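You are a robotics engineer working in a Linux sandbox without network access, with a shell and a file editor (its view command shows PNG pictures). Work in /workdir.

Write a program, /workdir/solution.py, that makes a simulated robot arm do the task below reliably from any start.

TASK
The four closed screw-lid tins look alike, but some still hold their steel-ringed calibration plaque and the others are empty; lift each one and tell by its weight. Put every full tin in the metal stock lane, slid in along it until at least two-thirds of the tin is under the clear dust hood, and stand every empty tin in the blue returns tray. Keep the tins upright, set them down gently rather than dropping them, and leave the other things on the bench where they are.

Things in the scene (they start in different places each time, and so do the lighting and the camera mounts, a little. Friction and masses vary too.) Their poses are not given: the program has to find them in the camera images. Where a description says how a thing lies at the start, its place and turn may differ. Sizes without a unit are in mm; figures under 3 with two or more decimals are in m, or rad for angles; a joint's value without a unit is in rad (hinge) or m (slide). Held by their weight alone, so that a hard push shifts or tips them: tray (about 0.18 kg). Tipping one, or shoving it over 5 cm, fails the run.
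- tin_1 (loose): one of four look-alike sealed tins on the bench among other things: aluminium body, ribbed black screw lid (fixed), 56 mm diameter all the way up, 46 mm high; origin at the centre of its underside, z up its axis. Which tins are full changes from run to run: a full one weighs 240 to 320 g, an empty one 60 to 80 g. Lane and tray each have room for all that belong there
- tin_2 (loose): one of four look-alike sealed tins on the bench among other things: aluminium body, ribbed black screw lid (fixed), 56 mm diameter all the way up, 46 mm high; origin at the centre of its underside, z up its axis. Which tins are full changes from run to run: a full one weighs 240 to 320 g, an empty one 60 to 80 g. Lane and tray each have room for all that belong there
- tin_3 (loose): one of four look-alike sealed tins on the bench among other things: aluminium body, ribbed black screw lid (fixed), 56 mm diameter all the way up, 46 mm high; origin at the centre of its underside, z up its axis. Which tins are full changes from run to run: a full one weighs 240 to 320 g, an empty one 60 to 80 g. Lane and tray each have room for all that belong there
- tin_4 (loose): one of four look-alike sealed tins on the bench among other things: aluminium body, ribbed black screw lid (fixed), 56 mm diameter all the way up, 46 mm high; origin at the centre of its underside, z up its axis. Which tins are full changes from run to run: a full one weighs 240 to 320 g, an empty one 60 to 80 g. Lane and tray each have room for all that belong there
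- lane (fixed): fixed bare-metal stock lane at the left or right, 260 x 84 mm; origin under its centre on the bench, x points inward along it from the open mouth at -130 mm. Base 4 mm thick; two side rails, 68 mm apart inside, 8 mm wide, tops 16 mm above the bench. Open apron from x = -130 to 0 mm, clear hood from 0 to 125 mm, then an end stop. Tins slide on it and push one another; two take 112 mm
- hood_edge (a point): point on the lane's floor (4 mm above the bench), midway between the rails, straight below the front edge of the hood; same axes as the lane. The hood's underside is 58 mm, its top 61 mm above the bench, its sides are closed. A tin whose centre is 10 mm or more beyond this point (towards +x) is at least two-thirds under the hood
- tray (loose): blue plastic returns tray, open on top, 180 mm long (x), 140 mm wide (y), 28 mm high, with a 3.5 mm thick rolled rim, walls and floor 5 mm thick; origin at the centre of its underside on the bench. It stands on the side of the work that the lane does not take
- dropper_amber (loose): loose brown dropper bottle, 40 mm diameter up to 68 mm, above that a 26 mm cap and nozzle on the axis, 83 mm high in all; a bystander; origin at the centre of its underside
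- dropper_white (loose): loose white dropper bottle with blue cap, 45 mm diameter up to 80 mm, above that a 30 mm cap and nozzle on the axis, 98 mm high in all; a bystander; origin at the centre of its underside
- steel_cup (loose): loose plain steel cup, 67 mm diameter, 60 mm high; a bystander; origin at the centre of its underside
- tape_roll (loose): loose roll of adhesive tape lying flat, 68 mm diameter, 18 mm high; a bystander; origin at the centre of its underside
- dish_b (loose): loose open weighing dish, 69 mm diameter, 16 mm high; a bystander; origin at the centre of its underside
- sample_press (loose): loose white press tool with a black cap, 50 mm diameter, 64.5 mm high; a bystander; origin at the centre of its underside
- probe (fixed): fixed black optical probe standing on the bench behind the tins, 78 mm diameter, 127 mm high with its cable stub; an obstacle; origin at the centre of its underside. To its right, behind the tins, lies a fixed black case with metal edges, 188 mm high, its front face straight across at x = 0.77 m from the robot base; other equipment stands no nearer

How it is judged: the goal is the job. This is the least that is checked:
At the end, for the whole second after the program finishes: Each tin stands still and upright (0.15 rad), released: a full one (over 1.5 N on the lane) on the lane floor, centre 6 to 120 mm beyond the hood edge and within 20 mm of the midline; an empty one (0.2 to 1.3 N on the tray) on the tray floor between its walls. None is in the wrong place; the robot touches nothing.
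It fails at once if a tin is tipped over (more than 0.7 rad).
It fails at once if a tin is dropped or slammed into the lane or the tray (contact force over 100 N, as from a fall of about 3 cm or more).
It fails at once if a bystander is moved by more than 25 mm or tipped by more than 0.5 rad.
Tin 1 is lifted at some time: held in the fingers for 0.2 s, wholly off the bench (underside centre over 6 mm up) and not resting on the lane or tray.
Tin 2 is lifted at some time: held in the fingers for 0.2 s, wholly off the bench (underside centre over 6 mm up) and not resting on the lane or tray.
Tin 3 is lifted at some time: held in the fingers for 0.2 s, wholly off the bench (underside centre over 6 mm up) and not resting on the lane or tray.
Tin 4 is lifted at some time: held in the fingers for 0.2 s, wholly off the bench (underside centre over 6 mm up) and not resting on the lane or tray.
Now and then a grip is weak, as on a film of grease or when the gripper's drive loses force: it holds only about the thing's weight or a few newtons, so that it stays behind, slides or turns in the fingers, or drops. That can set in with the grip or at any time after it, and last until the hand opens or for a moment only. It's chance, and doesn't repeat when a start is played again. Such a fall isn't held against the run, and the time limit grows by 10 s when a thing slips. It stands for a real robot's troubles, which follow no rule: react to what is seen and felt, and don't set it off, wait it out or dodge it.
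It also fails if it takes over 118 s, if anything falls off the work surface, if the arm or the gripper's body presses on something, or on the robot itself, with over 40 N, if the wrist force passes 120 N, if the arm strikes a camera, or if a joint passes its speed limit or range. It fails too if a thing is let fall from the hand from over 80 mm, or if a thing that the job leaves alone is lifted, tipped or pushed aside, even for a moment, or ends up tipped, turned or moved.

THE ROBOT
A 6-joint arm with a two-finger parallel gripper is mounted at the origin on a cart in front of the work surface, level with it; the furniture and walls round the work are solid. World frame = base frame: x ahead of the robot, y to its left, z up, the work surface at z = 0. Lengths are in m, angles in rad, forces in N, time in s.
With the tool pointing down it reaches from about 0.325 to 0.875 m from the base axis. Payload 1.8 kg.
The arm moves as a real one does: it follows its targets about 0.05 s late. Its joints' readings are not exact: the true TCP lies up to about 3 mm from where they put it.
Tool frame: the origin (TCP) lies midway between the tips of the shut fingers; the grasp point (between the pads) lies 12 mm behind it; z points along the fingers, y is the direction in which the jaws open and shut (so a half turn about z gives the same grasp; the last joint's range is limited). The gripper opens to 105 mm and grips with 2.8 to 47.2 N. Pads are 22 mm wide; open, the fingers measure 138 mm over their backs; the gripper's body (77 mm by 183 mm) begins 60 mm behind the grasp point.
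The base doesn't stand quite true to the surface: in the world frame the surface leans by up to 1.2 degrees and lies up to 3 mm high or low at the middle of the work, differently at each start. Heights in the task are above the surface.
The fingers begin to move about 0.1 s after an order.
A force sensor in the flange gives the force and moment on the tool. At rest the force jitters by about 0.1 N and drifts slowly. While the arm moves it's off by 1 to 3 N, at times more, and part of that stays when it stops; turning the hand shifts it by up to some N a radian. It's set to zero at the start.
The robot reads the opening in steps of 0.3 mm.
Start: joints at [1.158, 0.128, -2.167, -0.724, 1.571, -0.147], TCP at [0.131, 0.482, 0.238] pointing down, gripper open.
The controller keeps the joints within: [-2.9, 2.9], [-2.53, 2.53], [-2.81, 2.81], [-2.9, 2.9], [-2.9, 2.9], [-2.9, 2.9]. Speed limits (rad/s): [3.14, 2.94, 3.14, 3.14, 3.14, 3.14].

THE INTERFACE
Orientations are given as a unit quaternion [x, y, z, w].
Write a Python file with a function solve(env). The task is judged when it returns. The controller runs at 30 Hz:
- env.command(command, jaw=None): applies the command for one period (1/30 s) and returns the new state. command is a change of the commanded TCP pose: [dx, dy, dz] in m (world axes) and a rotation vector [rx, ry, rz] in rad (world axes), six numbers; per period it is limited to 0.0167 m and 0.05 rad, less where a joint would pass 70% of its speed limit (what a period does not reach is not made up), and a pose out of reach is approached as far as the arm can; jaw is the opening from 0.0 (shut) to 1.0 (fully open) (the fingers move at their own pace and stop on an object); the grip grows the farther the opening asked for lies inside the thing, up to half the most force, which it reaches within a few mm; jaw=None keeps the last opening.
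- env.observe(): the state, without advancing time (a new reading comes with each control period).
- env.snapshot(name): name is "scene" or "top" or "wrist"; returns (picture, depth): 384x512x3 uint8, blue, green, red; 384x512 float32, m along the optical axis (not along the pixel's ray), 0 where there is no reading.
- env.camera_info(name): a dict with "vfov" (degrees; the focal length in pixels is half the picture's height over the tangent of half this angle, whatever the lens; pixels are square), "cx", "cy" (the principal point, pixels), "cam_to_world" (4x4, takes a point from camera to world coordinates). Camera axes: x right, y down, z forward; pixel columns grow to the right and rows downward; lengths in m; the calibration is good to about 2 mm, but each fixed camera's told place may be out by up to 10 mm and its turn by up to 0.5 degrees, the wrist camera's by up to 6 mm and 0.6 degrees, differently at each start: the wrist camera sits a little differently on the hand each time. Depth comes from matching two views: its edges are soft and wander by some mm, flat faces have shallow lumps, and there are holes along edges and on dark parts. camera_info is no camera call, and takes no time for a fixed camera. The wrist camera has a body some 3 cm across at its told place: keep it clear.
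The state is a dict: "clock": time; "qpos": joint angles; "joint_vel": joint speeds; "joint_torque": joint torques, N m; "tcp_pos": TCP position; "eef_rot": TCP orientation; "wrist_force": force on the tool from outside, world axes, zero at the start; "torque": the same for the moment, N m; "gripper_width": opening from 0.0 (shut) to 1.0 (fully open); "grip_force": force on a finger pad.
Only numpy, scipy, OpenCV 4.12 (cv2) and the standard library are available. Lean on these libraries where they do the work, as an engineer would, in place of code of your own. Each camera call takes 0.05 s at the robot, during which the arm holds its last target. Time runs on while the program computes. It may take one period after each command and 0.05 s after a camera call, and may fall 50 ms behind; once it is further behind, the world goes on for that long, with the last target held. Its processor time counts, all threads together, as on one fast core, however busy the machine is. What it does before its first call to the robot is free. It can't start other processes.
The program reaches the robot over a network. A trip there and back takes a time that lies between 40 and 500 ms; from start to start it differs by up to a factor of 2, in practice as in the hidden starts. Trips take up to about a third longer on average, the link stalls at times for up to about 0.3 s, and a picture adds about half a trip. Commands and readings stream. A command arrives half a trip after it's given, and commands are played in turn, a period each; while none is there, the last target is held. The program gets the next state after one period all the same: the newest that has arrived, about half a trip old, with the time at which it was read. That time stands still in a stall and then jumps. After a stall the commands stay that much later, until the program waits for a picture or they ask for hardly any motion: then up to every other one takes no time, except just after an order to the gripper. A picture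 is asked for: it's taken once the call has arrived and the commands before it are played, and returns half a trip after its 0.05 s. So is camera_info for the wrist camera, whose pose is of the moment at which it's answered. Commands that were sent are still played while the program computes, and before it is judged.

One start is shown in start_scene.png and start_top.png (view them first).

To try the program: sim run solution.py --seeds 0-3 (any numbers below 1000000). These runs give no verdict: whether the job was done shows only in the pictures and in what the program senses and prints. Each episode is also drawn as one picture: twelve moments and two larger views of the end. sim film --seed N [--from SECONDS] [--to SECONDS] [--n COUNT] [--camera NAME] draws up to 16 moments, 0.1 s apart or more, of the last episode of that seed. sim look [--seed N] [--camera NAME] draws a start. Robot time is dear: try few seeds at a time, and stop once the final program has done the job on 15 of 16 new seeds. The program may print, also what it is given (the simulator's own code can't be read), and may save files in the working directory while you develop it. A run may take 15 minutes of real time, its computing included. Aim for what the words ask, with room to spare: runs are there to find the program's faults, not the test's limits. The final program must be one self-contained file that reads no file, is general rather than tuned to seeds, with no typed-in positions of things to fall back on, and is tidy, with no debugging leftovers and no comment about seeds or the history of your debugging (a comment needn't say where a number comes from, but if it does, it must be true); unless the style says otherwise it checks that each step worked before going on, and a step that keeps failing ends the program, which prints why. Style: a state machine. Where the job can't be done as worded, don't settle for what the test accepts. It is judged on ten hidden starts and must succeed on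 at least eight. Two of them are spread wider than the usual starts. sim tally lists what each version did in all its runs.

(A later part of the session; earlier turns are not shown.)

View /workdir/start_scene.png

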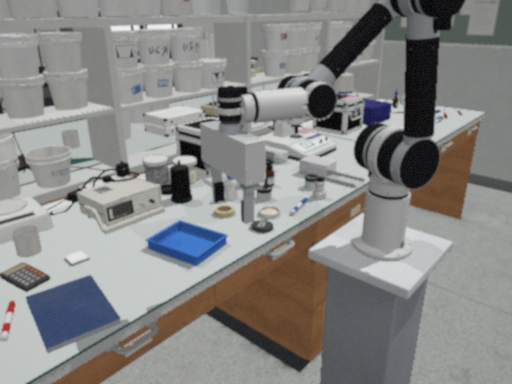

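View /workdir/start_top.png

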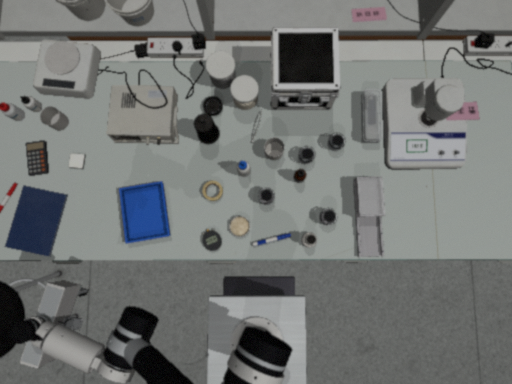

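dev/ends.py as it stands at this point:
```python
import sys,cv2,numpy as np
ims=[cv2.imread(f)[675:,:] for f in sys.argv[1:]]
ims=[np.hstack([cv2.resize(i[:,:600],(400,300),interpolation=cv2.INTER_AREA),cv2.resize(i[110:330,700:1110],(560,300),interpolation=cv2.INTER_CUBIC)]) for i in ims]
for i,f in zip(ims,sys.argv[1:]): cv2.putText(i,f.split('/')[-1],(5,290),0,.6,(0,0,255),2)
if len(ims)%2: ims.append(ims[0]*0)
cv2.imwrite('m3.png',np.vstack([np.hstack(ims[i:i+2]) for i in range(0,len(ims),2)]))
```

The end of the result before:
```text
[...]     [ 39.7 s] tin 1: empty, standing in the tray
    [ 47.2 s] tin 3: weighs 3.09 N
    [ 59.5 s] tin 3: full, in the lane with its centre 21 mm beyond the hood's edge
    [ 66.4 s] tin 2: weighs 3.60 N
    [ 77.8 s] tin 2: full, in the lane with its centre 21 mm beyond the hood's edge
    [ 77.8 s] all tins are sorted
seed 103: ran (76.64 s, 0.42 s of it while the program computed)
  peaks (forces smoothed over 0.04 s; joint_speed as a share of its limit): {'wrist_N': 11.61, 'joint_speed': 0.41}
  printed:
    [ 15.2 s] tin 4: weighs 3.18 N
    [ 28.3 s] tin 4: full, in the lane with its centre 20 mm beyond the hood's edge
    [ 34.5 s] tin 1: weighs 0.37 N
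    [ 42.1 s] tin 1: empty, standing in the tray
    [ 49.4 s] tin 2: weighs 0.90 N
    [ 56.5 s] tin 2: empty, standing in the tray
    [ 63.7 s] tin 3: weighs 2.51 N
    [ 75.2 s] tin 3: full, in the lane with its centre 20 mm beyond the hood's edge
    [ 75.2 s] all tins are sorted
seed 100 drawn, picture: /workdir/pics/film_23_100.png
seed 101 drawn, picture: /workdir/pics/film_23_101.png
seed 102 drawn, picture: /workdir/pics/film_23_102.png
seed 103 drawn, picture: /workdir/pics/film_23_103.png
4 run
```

```bash
cd /workdir; for s in 100 101 102 103; do sim film --seed $s --camera top --n 2; done; python3 -c "
import cv2,glob
for f in sorted(glob.glob('pics/part_*_10[0-3].png')): print(f,cv2.imread(f).shape)"
```

```bash
cd /workdir; sim run solution.py --seeds 104-109
```

```text
picture: /workdir/pics/part_1_100.png
picture: /workdir/pics/part_2_101.png
picture: /workdir/pics/part_3_102.png
picture: /workdir/pics/part_4_103.png
pics/part_1_100.png (450, 1200, 3)
pics/part_2_101.png (450, 1200, 3)
pics/part_3_102.png (450, 1200, 3)
pics/part_4_103.png (450, 1200, 3)
```

```text
seed 104: ran (74.22 s, 0.48 s of it while the program computed)
  peaks (forces smoothed over 0.04 s; joint_speed as a share of its limit): {'wrist_N': 15.21, 'joint_speed': 0.56}
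  printed:
    [ 14.6 s] tin 3: weighs 0.82 N
    [ 22.7 s] tin 3: empty, standing in the tray
    [ 28.7 s] tin 2: weighs 1.01 N
    [ 35.0 s] tin 2: empty, standing in the tray
    [ 41.4 s] tin 1: weighs 2.95 N
    [ 53.4 s] tin 1: full, in the lane with its centre 21 mm beyond the hood's edge
    [ 60.6 s] tin 4: weighs 2.88 N
    [ 72.8 s] tin 4: full, in the lane with its centre 21 mm beyond the hood's edge
    [ 72.8 s] all tins are sorted
seed 105: ran (78.49 s, 0.47 s of it while the program computed)
  peaks (forces smoothed over 0.04 s; joint_speed as a share of its limit): {'wrist_N': 12.55, 'joint_speed': 0.41}
  printed:
    [ 16.2 s] tin 2: weighs 0.60 N
    [ 24.8 s] tin 2: empty, standing in the tray
    [ 32.6 s] tin 1: weighs 2.53 N
    [ 44.8 s] tin 1: full, in the lane with its centre 23 mm beyond the hood's edge
    [ 51.3 s] tin 3: weighs 3.06 N
    [ 62.5 s] tin 3: full, in the lane with its centre 22 mm beyond the hood's edge
    [ 69.3 s] tin 4: weighs 0.72 N
    [ 77.1 s] tin 4: empty, standing in the tray
    [ 77.1 s] all tins are sorted
seed 106: ran (84.15 s, 0.45 s of it while the program computed)
  peaks (forces smoothed over 0.04 s; joint_speed as a share of its limit): {'wrist_N': 12.33, 'joint_speed': 0.55}
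  printed:
    [ 16.0 s] tin 3: weighs 0.53 N
    [ 24.8 s] tin 3: empty, standing in the tray
    [ 32.0 s] tin 2: weighs 3.16 N
    [ 46.1 s] tin 2: full, in the lane with its centre 22 mm beyond the hood's edge
    [ 53.0 s] tin 4: weighs 0.70 N
    [ 62.3 s] tin 4: empty, standing in the tray
    [ 69.5 s] tin 1: weighs 3.19 N
    [ 82.7 s] tin 1: full, in the lane with its centre 21 mm beyond the hood's edge
    [ 82.7 s] all tins are sorted
seed 107: ran (92.54 s, 0.41 s of it while the program computed)
  peaks (forces smoothed over 0.04 s; joint_speed as a share of its limit): {'wrist_N': 10.05, 'joint_speed': 0.56}
  printed:
    [ 15.3 s] tin 4: weighs 2.87 N
    [ 26.1 s] tin 4: full, in the lane with its centre 22 mm beyond the hood's edge
    [ 32.6 s] tin 2: weighs 3.09 N
    [ 43.9 s] tin 2: full, in the lane with its centre 21 mm beyond the hood's edge
    [ 50.7 s] tin 3: the tin slides or leans in the fingers; going to PUT_BACK
    [ 61.1 s] tin 3: weighs 1.76 N
    [ 61.1 s] tin 3: that is neither clearly full nor clearly empty; going to PUT_BACK
    [ 70.4 s] tin 3: weighs 1.18 N
    [ 78.2 s] tin 3: empty, standing in the tray
    [ 84.5 s] tin 1: weighs 0.60 N
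    [ 91.1 s] tin 1: empty, standing in the tray
    [ 91.1 s] all tins are sorted
seed 108: ran (89.39 s, 0.42 s of it while the program computed)
  peaks (forces smoothed over 0.04 s; joint_speed as a share of its limit): {'wrist_N': 17.49, 'joint_speed': 0.55}
  printed:
    [ 16.7 s] tin 3: weighs 2.71 N
    [ 28.3 s] tin 3: full, in the lane with its centre 23 mm beyond the hood's edge
    [ 36.1 s] tin 2: weighs 0.85 N
    [ 44.4 s] tin 2: empty, standing in the tray
    [ 51.1 s] tin 1: the tin has slipped out of the fingers; going to SEARCH
    [ 59.6 s] tin 1: weighs 1.22 N
    [ 66.7 s] tin 1: empty, standing in the tray
    [ 75.2 s] tin 4: weighs 2.67 N
    [ 88.0 s] tin 4: full, in the lane with its centre 23 mm beyond the hood's edge
    [ 88.0 s] all tins are sorted
seed 109: ran (71.15 s, 0.43 s of it while the program computed)
  peaks (forces smoothed over 0.04 s; joint_speed as a share of its limit): {'wrist_N': 10.87, 'joint_speed': 0.44}
  printed:
    [ 14.1 s] tin 3: weighs 3.24 N
    [ 25.6 s] tin 3: full, in the lane with its centre 22 mm beyond the hood's edge
    [ 31.8 s] tin 2: weighs 0.46 N
    [ 39.2 s] tin 2: empty, standing in the tray
    [ 45.6 s] tin 4: weighs 1.09 N
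    [ 52.1 s] tin 4: empty, standing in the tray
    [ 58.7 s] tin 1: weighs 2.98 N
    [ 69.8 s] tin 1: full, in the lane with its centre 21 mm beyond the hood's edge
    [ 69.8 s] all tins are sorted
seed 104 drawn, picture: /workdir/pics/film_29_104.png
seed 105 drawn, picture: /workdir/pics/film_29_105.png
seed 106 drawn, picture: /workdir/pics/film_29_106.png
seed 107 drawn, picture: /workdir/pics/film_29_107.png
seed 108 drawn, picture: /workdir/pics/film_29_108.png
seed 109 drawn, picture: /workdir/pics/film_29_109.png
6 run
```

```bash
cd /workdir; sim run solution.py --seeds 110-115; for s in $(seq 104 115); do sim film --seed $s --camera top --n 2 >/dev/null; done; cat > dev/diff.py <<'E'
import cv2,glob,numpy as np,sys
T=[]
for s in sys.argv[2:]:
    im=cv2.imread(sorted(glob.glob('pics/part_*_%s.png'%s))[-1]); a,b=im[:,:600],im[:,600:]
    sl=np.s_[90:320,110:500]
    d=np.uint8(np.clip(np.abs(a.astype(int)-b).max(2)*4,0,255)); d=cv2.cvtColor(255-d,cv2.COLOR_GRAY2BGR)
    r=np.hstack([a[sl],b[sl],d[sl]]); cv2.putText(r,s,(5,20),0,.7,(0,0,255),2); T.append(r)
cv2.imwrite(sys.argv[1],np.vstack(T))
E
python3 dev/diff.py m.png $(seq 100 107); python3 dev/diff.py m2.png $(seq 108 115)
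```

View /workdir/m.png

View /workdir/m2.png

```text
seed 110: ran (80.23 s, 0.5 s of it while the program computed)
  peaks (forces smoothed over 0.04 s; joint_speed as a share of its limit): {'wrist_N': 10.5, 'joint_speed': 0.56}
  printed:
    [ 16.3 s] tin 3: weighs 2.43 N
    [ 29.7 s] tin 3: full, in the lane with its centre 21 mm beyond the hood's edge
    [ 37.0 s] tin 1: weighs 3.91 N
    [ 49.7 s] tin 1: full, in the lane with its centre 21 mm beyond the hood's edge
    [ 57.0 s] tin 2: weighs 0.75 N
    [ 64.8 s] tin 2: empty, standing in the tray
    [ 71.4 s] tin 4: weighs 1.01 N
    [ 78.8 s] tin 4: empty, standing in the tray
    [ 78.8 s] all tins are sorted
seed 111: ran (74.88 s, 0.41 s of it while the program computed)
  peaks (forces smoothed over 0.04 s; joint_speed as a share of its limit): {'wrist_N': 10.47, 'joint_speed': 0.45}
  printed:
    [ 14.1 s] tin 4: weighs 0.57 N
    [ 22.0 s] tin 4: empty, standing in the tray
    [ 29.2 s] tin 3: weighs 2.90 N
    [ 40.5 s] tin 3: full, in the lane with its centre 22 mm beyond the hood's edge
    [ 47.2 s] tin 1: weighs 1.28 N
    [ 55.5 s] tin 1: empty, standing in the tray
    [ 62.5 s] tin 2: weighs 2.40 N
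    [ 73.5 s] tin 2: full, in the lane with its centre 22 mm beyond the hood's edge
    [ 73.5 s] all tins are sorted
seed 112: ran (82.99 s, 0.42 s of it while the program computed)
  peaks (forces smoothed over 0.04 s; joint_speed as a share of its limit): {'wrist_N': 14.88, 'joint_speed': 0.52}
  printed:
    [ 14.6 s] tin 4: weighs 0.98 N
    [ 23.0 s] tin 4: empty, standing in the tray
    [ 29.2 s] tin 1: the tin slides or leans in the fingers; going to PUT_BACK
    [ 38.4 s] tin 1: weighs 1.10 N
    [ 45.6 s] tin 1: empty, standing in the tray
    [ 52.5 s] tin 3: weighs 3.02 N
    [ 64.4 s] tin 3: full, in the lane with its centre 21 mm beyond the hood's edge
    [ 70.7 s] tin 2: weighs 3.38 N
    [ 81.6 s] tin 2: full, in the lane with its centre 21 mm beyond the hood's edge
    [ 81.6 s] all tins are sorted
seed 113: ran (72.41 s, 0.46 s of it while the program computed)
  peaks (forces smoothed over 0.04 s; joint_speed as a share of its limit): {'wrist_N': 13.88, 'joint_speed': 0.55}
  printed:
    [ 14.5 s] tin 3: weighs 2.50 N
    [ 25.6 s] tin 3: full, in the lane with its centre 21 mm beyond the hood's edge
    [ 32.1 s] tin 4: weighs 2.73 N
    [ 43.0 s] tin 4: full, in the lane with its centre 21 mm beyond the hood's edge
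    [ 50.0 s] tin 2: weighs 0.62 N
    [ 57.6 s] tin 2: empty, standing in the tray
    [ 64.3 s] tin 1: weighs 1.26 N
    [ 71.0 s] tin 1: empty, standing in the tray
    [ 71.0 s] all tins are sorted
seed 114: ran (75.23 s, 0.38 s of it while the program computed)
  peaks (forces smoothed over 0.04 s; joint_speed as a share of its limit): {'wrist_N': 9.76, 'joint_speed': 0.42}
  printed:
    [ 14.2 s] tin 3: weighs 3.01 N
    [ 27.6 s] tin 3: full, in the lane with its centre 21 mm beyond the hood's edge
    [ 34.4 s] tin 2: weighs 0.55 N
    [ 41.8 s] tin 2: empty, standing in the tray
    [ 48.1 s] tin 4: weighs 0.48 N
    [ 55.0 s] tin 4: empty, standing in the tray
    [ 61.5 s] tin 1: weighs 3.20 N
    [ 73.8 s] tin 1: full, in the lane with its centre 21 mm beyond the hood's edge
    [ 73.8 s] all tins are sorted
seed 115: ran (74.5 s, 0.42 s of it while the program computed)
  peaks (forces smoothed over 0.04 s; joint_speed as a share of its limit): {'wrist_N': 14.4, 'joint_speed': 0.5}
  printed:
    [ 14.6 s] tin 3: weighs 0.54 N
    [ 20.9 s] tin 3: empty, standing in the tray
    [ 27.9 s] tin 4: weighs 3.33 N
    [ 40.7 s] tin 4: full, in the lane with its centre 21 mm beyond the hood's edge
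    [ 47.2 s] tin 1: weighs 3.22 N
    [ 58.7 s] tin 1: full, in the lane with its centre 22 mm beyond the hood's edge
    [ 65.4 s] tin 2: weighs 1.20 N
    [ 73.1 s] tin 2: empty, standing in the tray
    [ 73.1 s] all tins are sorted
seed 110 drawn, picture: /workdir/pics/film_35_110.png
seed 111 drawn, picture: /workdir/pics/film_35_111.png
seed 112 drawn, picture: /workdir/pics/film_35_112.png
seed 113 drawn, picture: /workdir/pics/film_35_113.png
seed 114 drawn, picture: /workdir/pics/film_35_114.png
seed 115 drawn, picture: /workdir/pics/film_35_115.png
6 run
```

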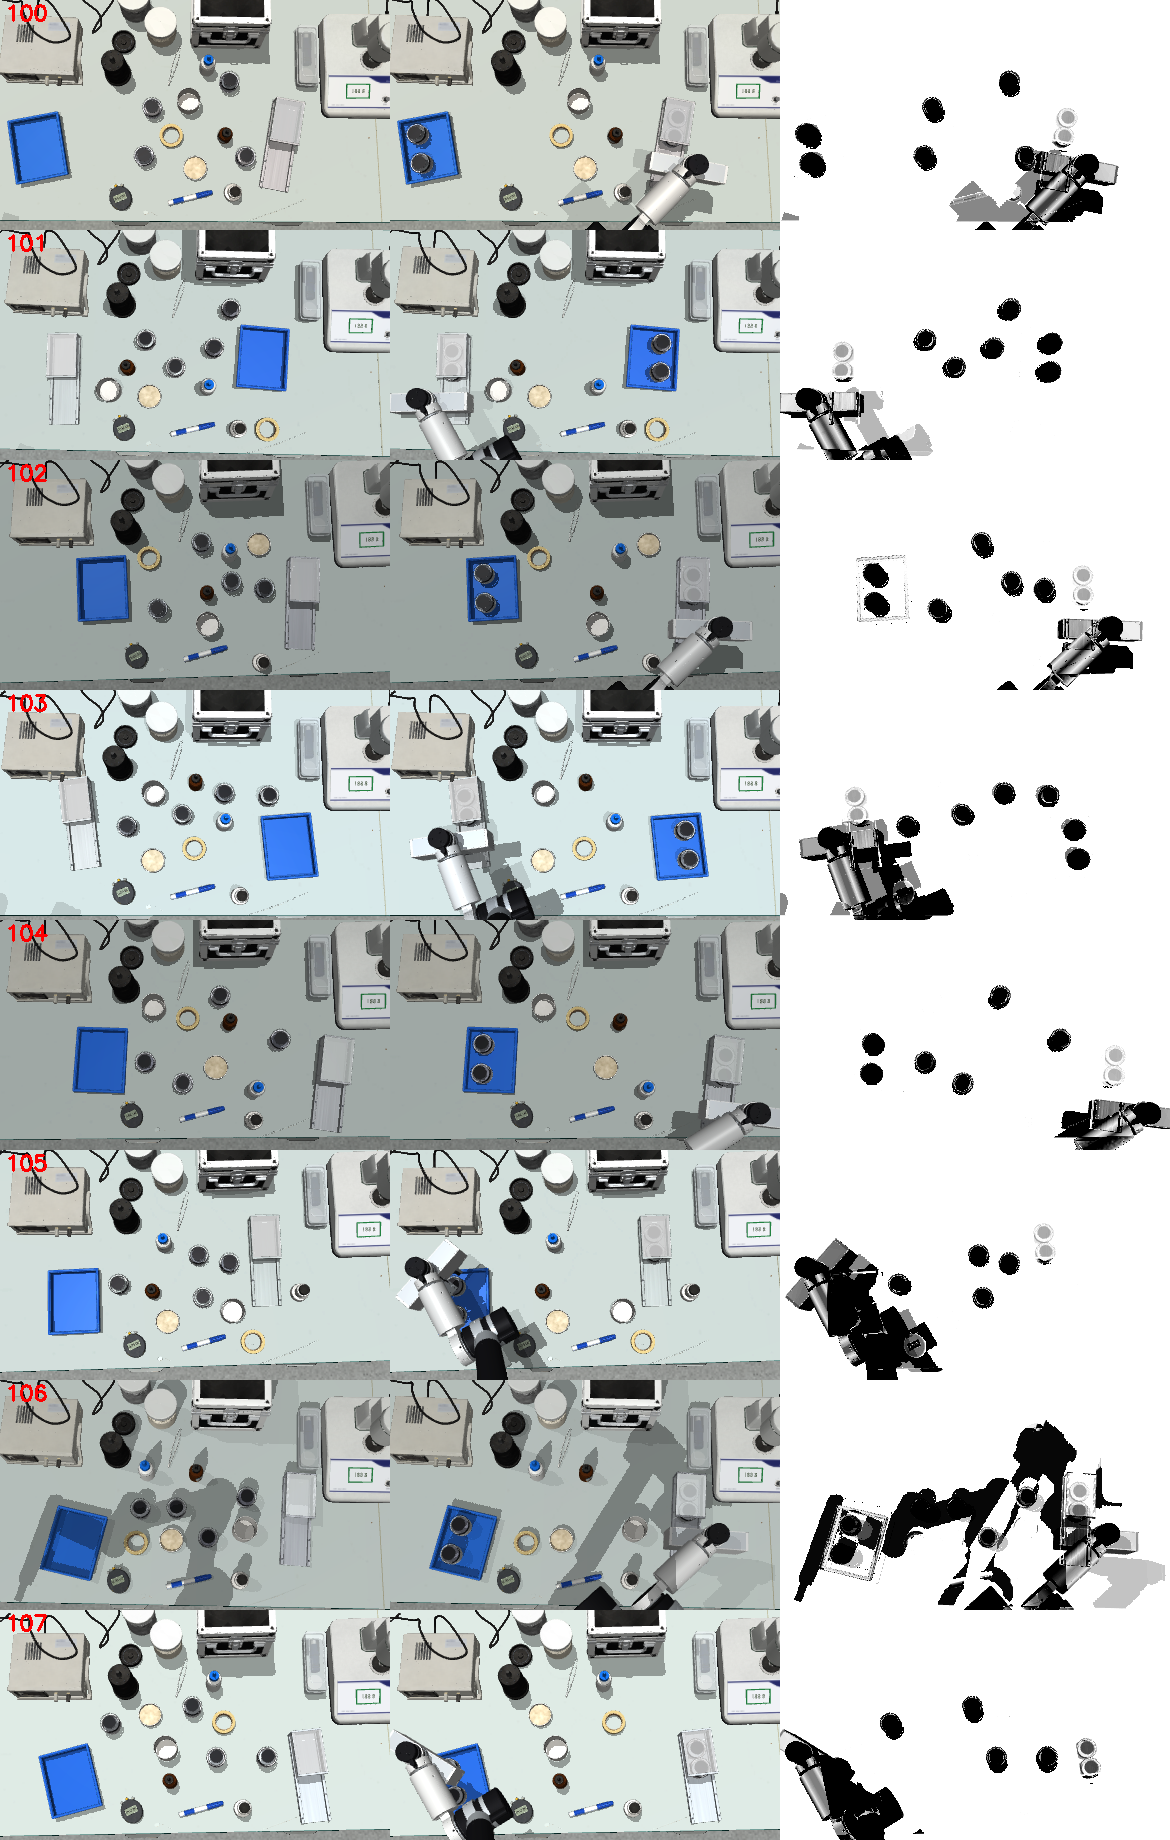

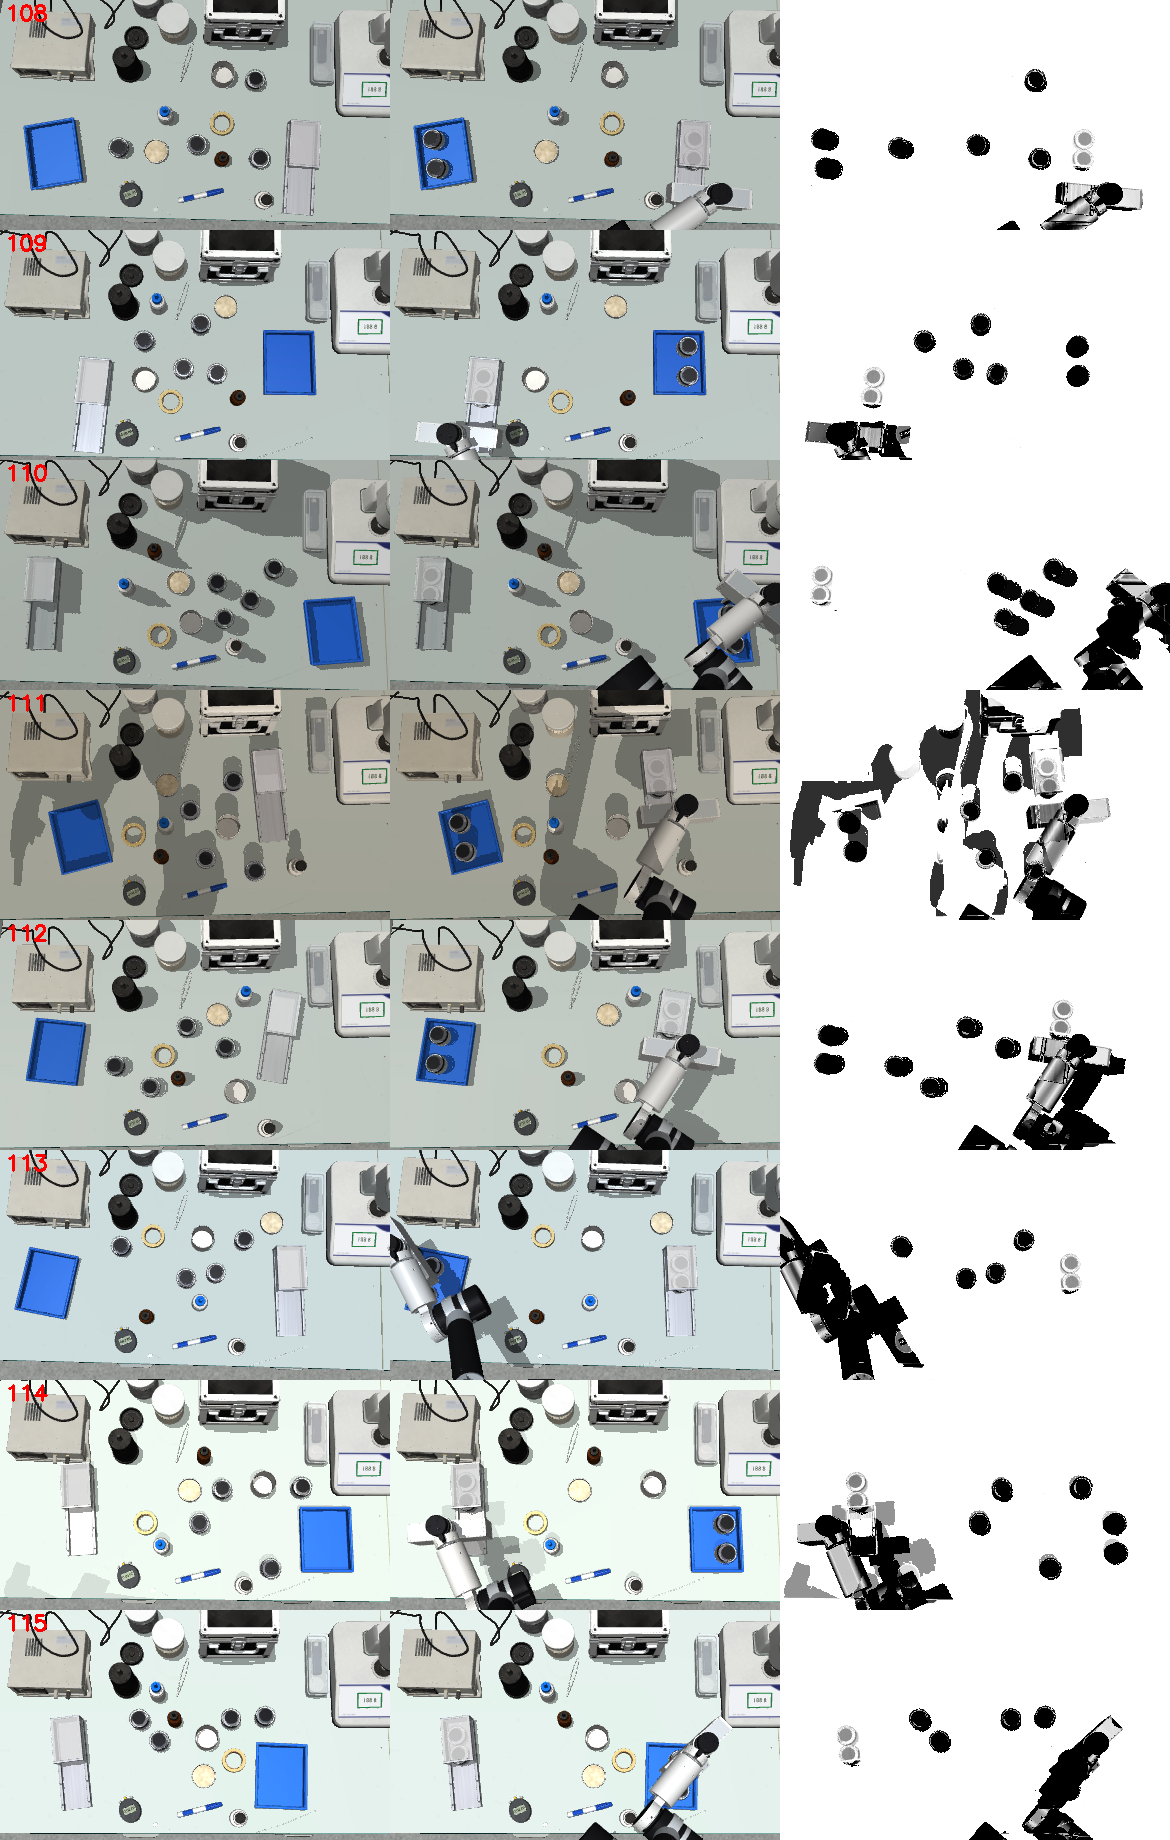

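```bash
cd /workdir; python3 dev/ends.py pics/film_29_105.png pics/film_29_107.png pics/film_35_110.png pics/film_35_113.png pics/film_35_115.png pics/film_29_106.png; md5sum solution.py; sim tally | tail -30; grep -nE "seed|pickle|open\(" solution.py; rm -rf __pycache__
```

View /workdir/m3.png

```text
9968b5d9574bb435b27bb217e31a2fda  solution.py
versions 1-1: 2 runs
version 2, dev/p1.py: 1 runs, on seeds 1; peak wrist force 13 N, highest fall 1 mm, largest shift of a thing to be left alone 8 mm
version 3, dev/rec.py: 2 runs, on seeds 1-2; peak wrist force 23 N, highest fall 1 mm, largest shift of a thing to be left alone 654 mm
version 4, dev/rec.py: 6 runs, on seeds 3-8; peak wrist force 14 N, highest fall 1 mm, largest shift of a thing to be left alone 649 mm
version 5, dev/rec.py: 1 runs, on seeds 9; peak wrist force 2 N, highest fall 13 mm, largest shift of a thing to be left alone 171 mm
version 6, dev/rec.py: 1 runs, on seeds 10; peak wrist force 7 N, highest fall 6 mm, largest shift of a thing to be left alone 468 mm
version 7, dev/rec.py: 1 runs, on seeds 2; peak wrist force 63 N, highest fall 29 mm, largest shift of a thing to be left alone 656 mm
version 8, dev/rec.py: 1 runs, on seeds 1; peak wrist force 13 N, highest fall 12 mm, largest shift of a thing to be left alone 612 mm
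version 9, dev/rec.py: 1 runs, on seeds 2; peak wrist force 29 N, highest fall 1 mm, largest shift of a thing to be left alone 655 mm
version 10, dev/rec.py: 1 runs, on seeds 10; peak wrist force 25 N, highest fall 0 mm, largest shift of a thing to be left alone 482 mm
version 11, dev/rec.py: 1 runs, on seeds 7; peak wrist force 27 N, highest fall 15 mm, largest shift of a thing to be left alone 383 mm
version 12, dev/wt.py: 1 runs, on seeds 7; peak wrist force 3 N, highest fall 0 mm, largest shift of a thing to be left alone 0 mm
version 13, solution.py as it stands: 16 runs, on seeds 100-115; peak wrist force 18 N, highest fall 1 mm, largest shift of a thing to be left alone 668 mm
```

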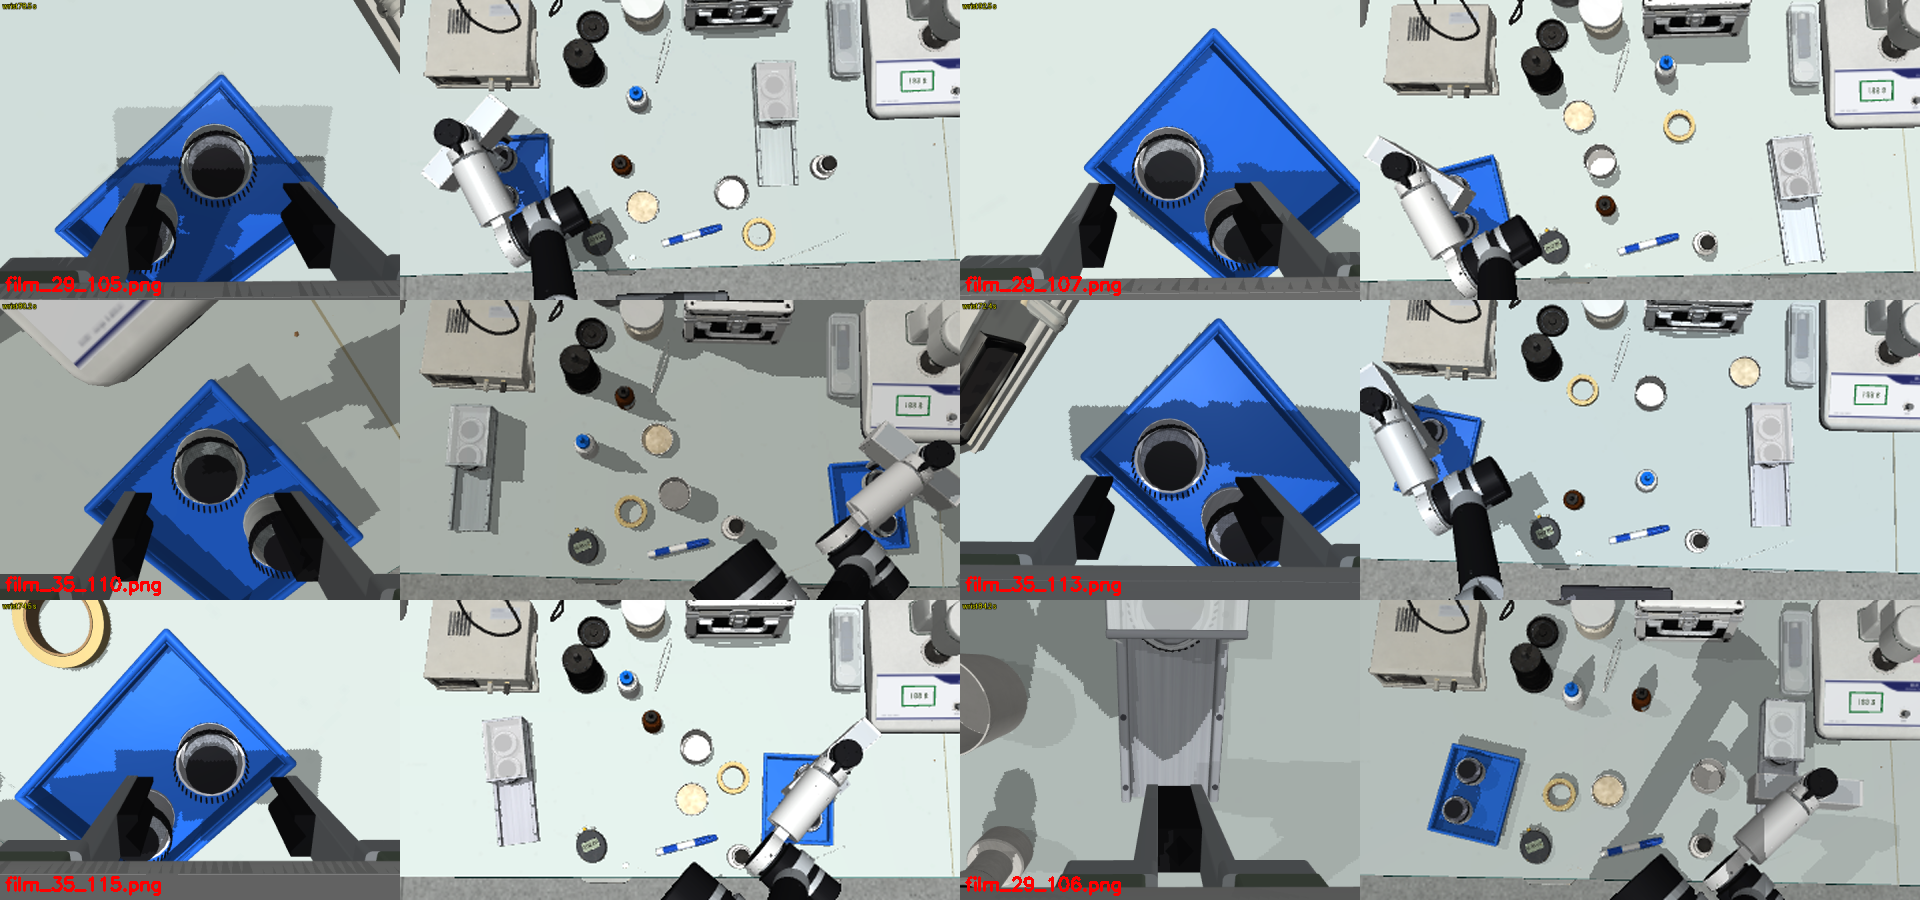

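```bash
cd /workdir; python3 - <<'E'
import pickle,glob,itertools,numpy as np
for f in sorted(glob.glob('data/r_*')):
    d=pickle.load(open(f,'rb')); log=d['log']; s=d['scene']
    segs=[(k,list(g)) for k,g in itertools.groupby(log,key=lambda l:l['tag'])]
    out=[]; start=None; far=0; lane=[]
    for i,(k,g) in enumerate(segs):
        if k=='GRASP' and start is None: start=g[-1]['tcp_pos'][:2]; far=0
        if start is not None and k in('CARRY','SET_DOWN'): far=max(far,max(np.linalg.norm(l['tcp_pos'][:2]-start) for l in g))
        nxt=segs[i+1][0] if i+1<len(segs) else None
        if start is not None and (nxt is None or (k=='CONFIRM' and nxt=='APPROACH')):
            out.append(('lane' if segs[i-1][0]=='PUSH' else 'tray',round(far*1e3))); start=None
    print(f,out)
E
```

```text
data/r_21404765.pkl [('tray', 670), ('lane', 581), ('tray', 570), ('lane', 276)]
data/r_21404913.pkl [('lane', 607), ('tray', 532), ('lane', 454), ('tray', 396)]
data/r_21427733.pkl [('tray', 598), ('lane', 465), ('lane', 412), ('tray', 187)]
data/r_21427741.pkl [('tray', 226), ('lane', 478), ('lane', 329), ('tray', 280)]
data/r_21427928.pkl [('tray', 651), ('tray', 267), ('lane', 334), ('lane', 135)]
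data/r_21429226.pkl [('tray', 271), ('lane', 405), ('lane', 340), ('tray', 211)]
data/r_21436800.pkl [('tray', 584), ('tray', 200), ('lane', 465), ('lane', 314)]
data/r_21437155.pkl [('tray', 258), ('tray', 266), ('lane', 450), ('lane', 271)]
data/r_21453279.pkl [('tray', 185)]
data/r_21460119.pkl [('lane', 210), ('tray', 481)]
data/r_21470652.pkl [('tray', 655)]
data/r_21485303.pkl [('lane', 611), ('tray', 530), ('lane', 454), ('tray', 397)]
data/r_21508722.pkl [('tray', 654), ('lane', 580), ('tray', 568), ('lane', 276)]
data/r_21518407.pkl [('lane', 209), ('tray', 483), ('tray', 248), ('tray', 265)]
data/r_21539357.pkl [('tray', 260), ('tray', 267), ('lane', 448), ('lane', 273)]
```

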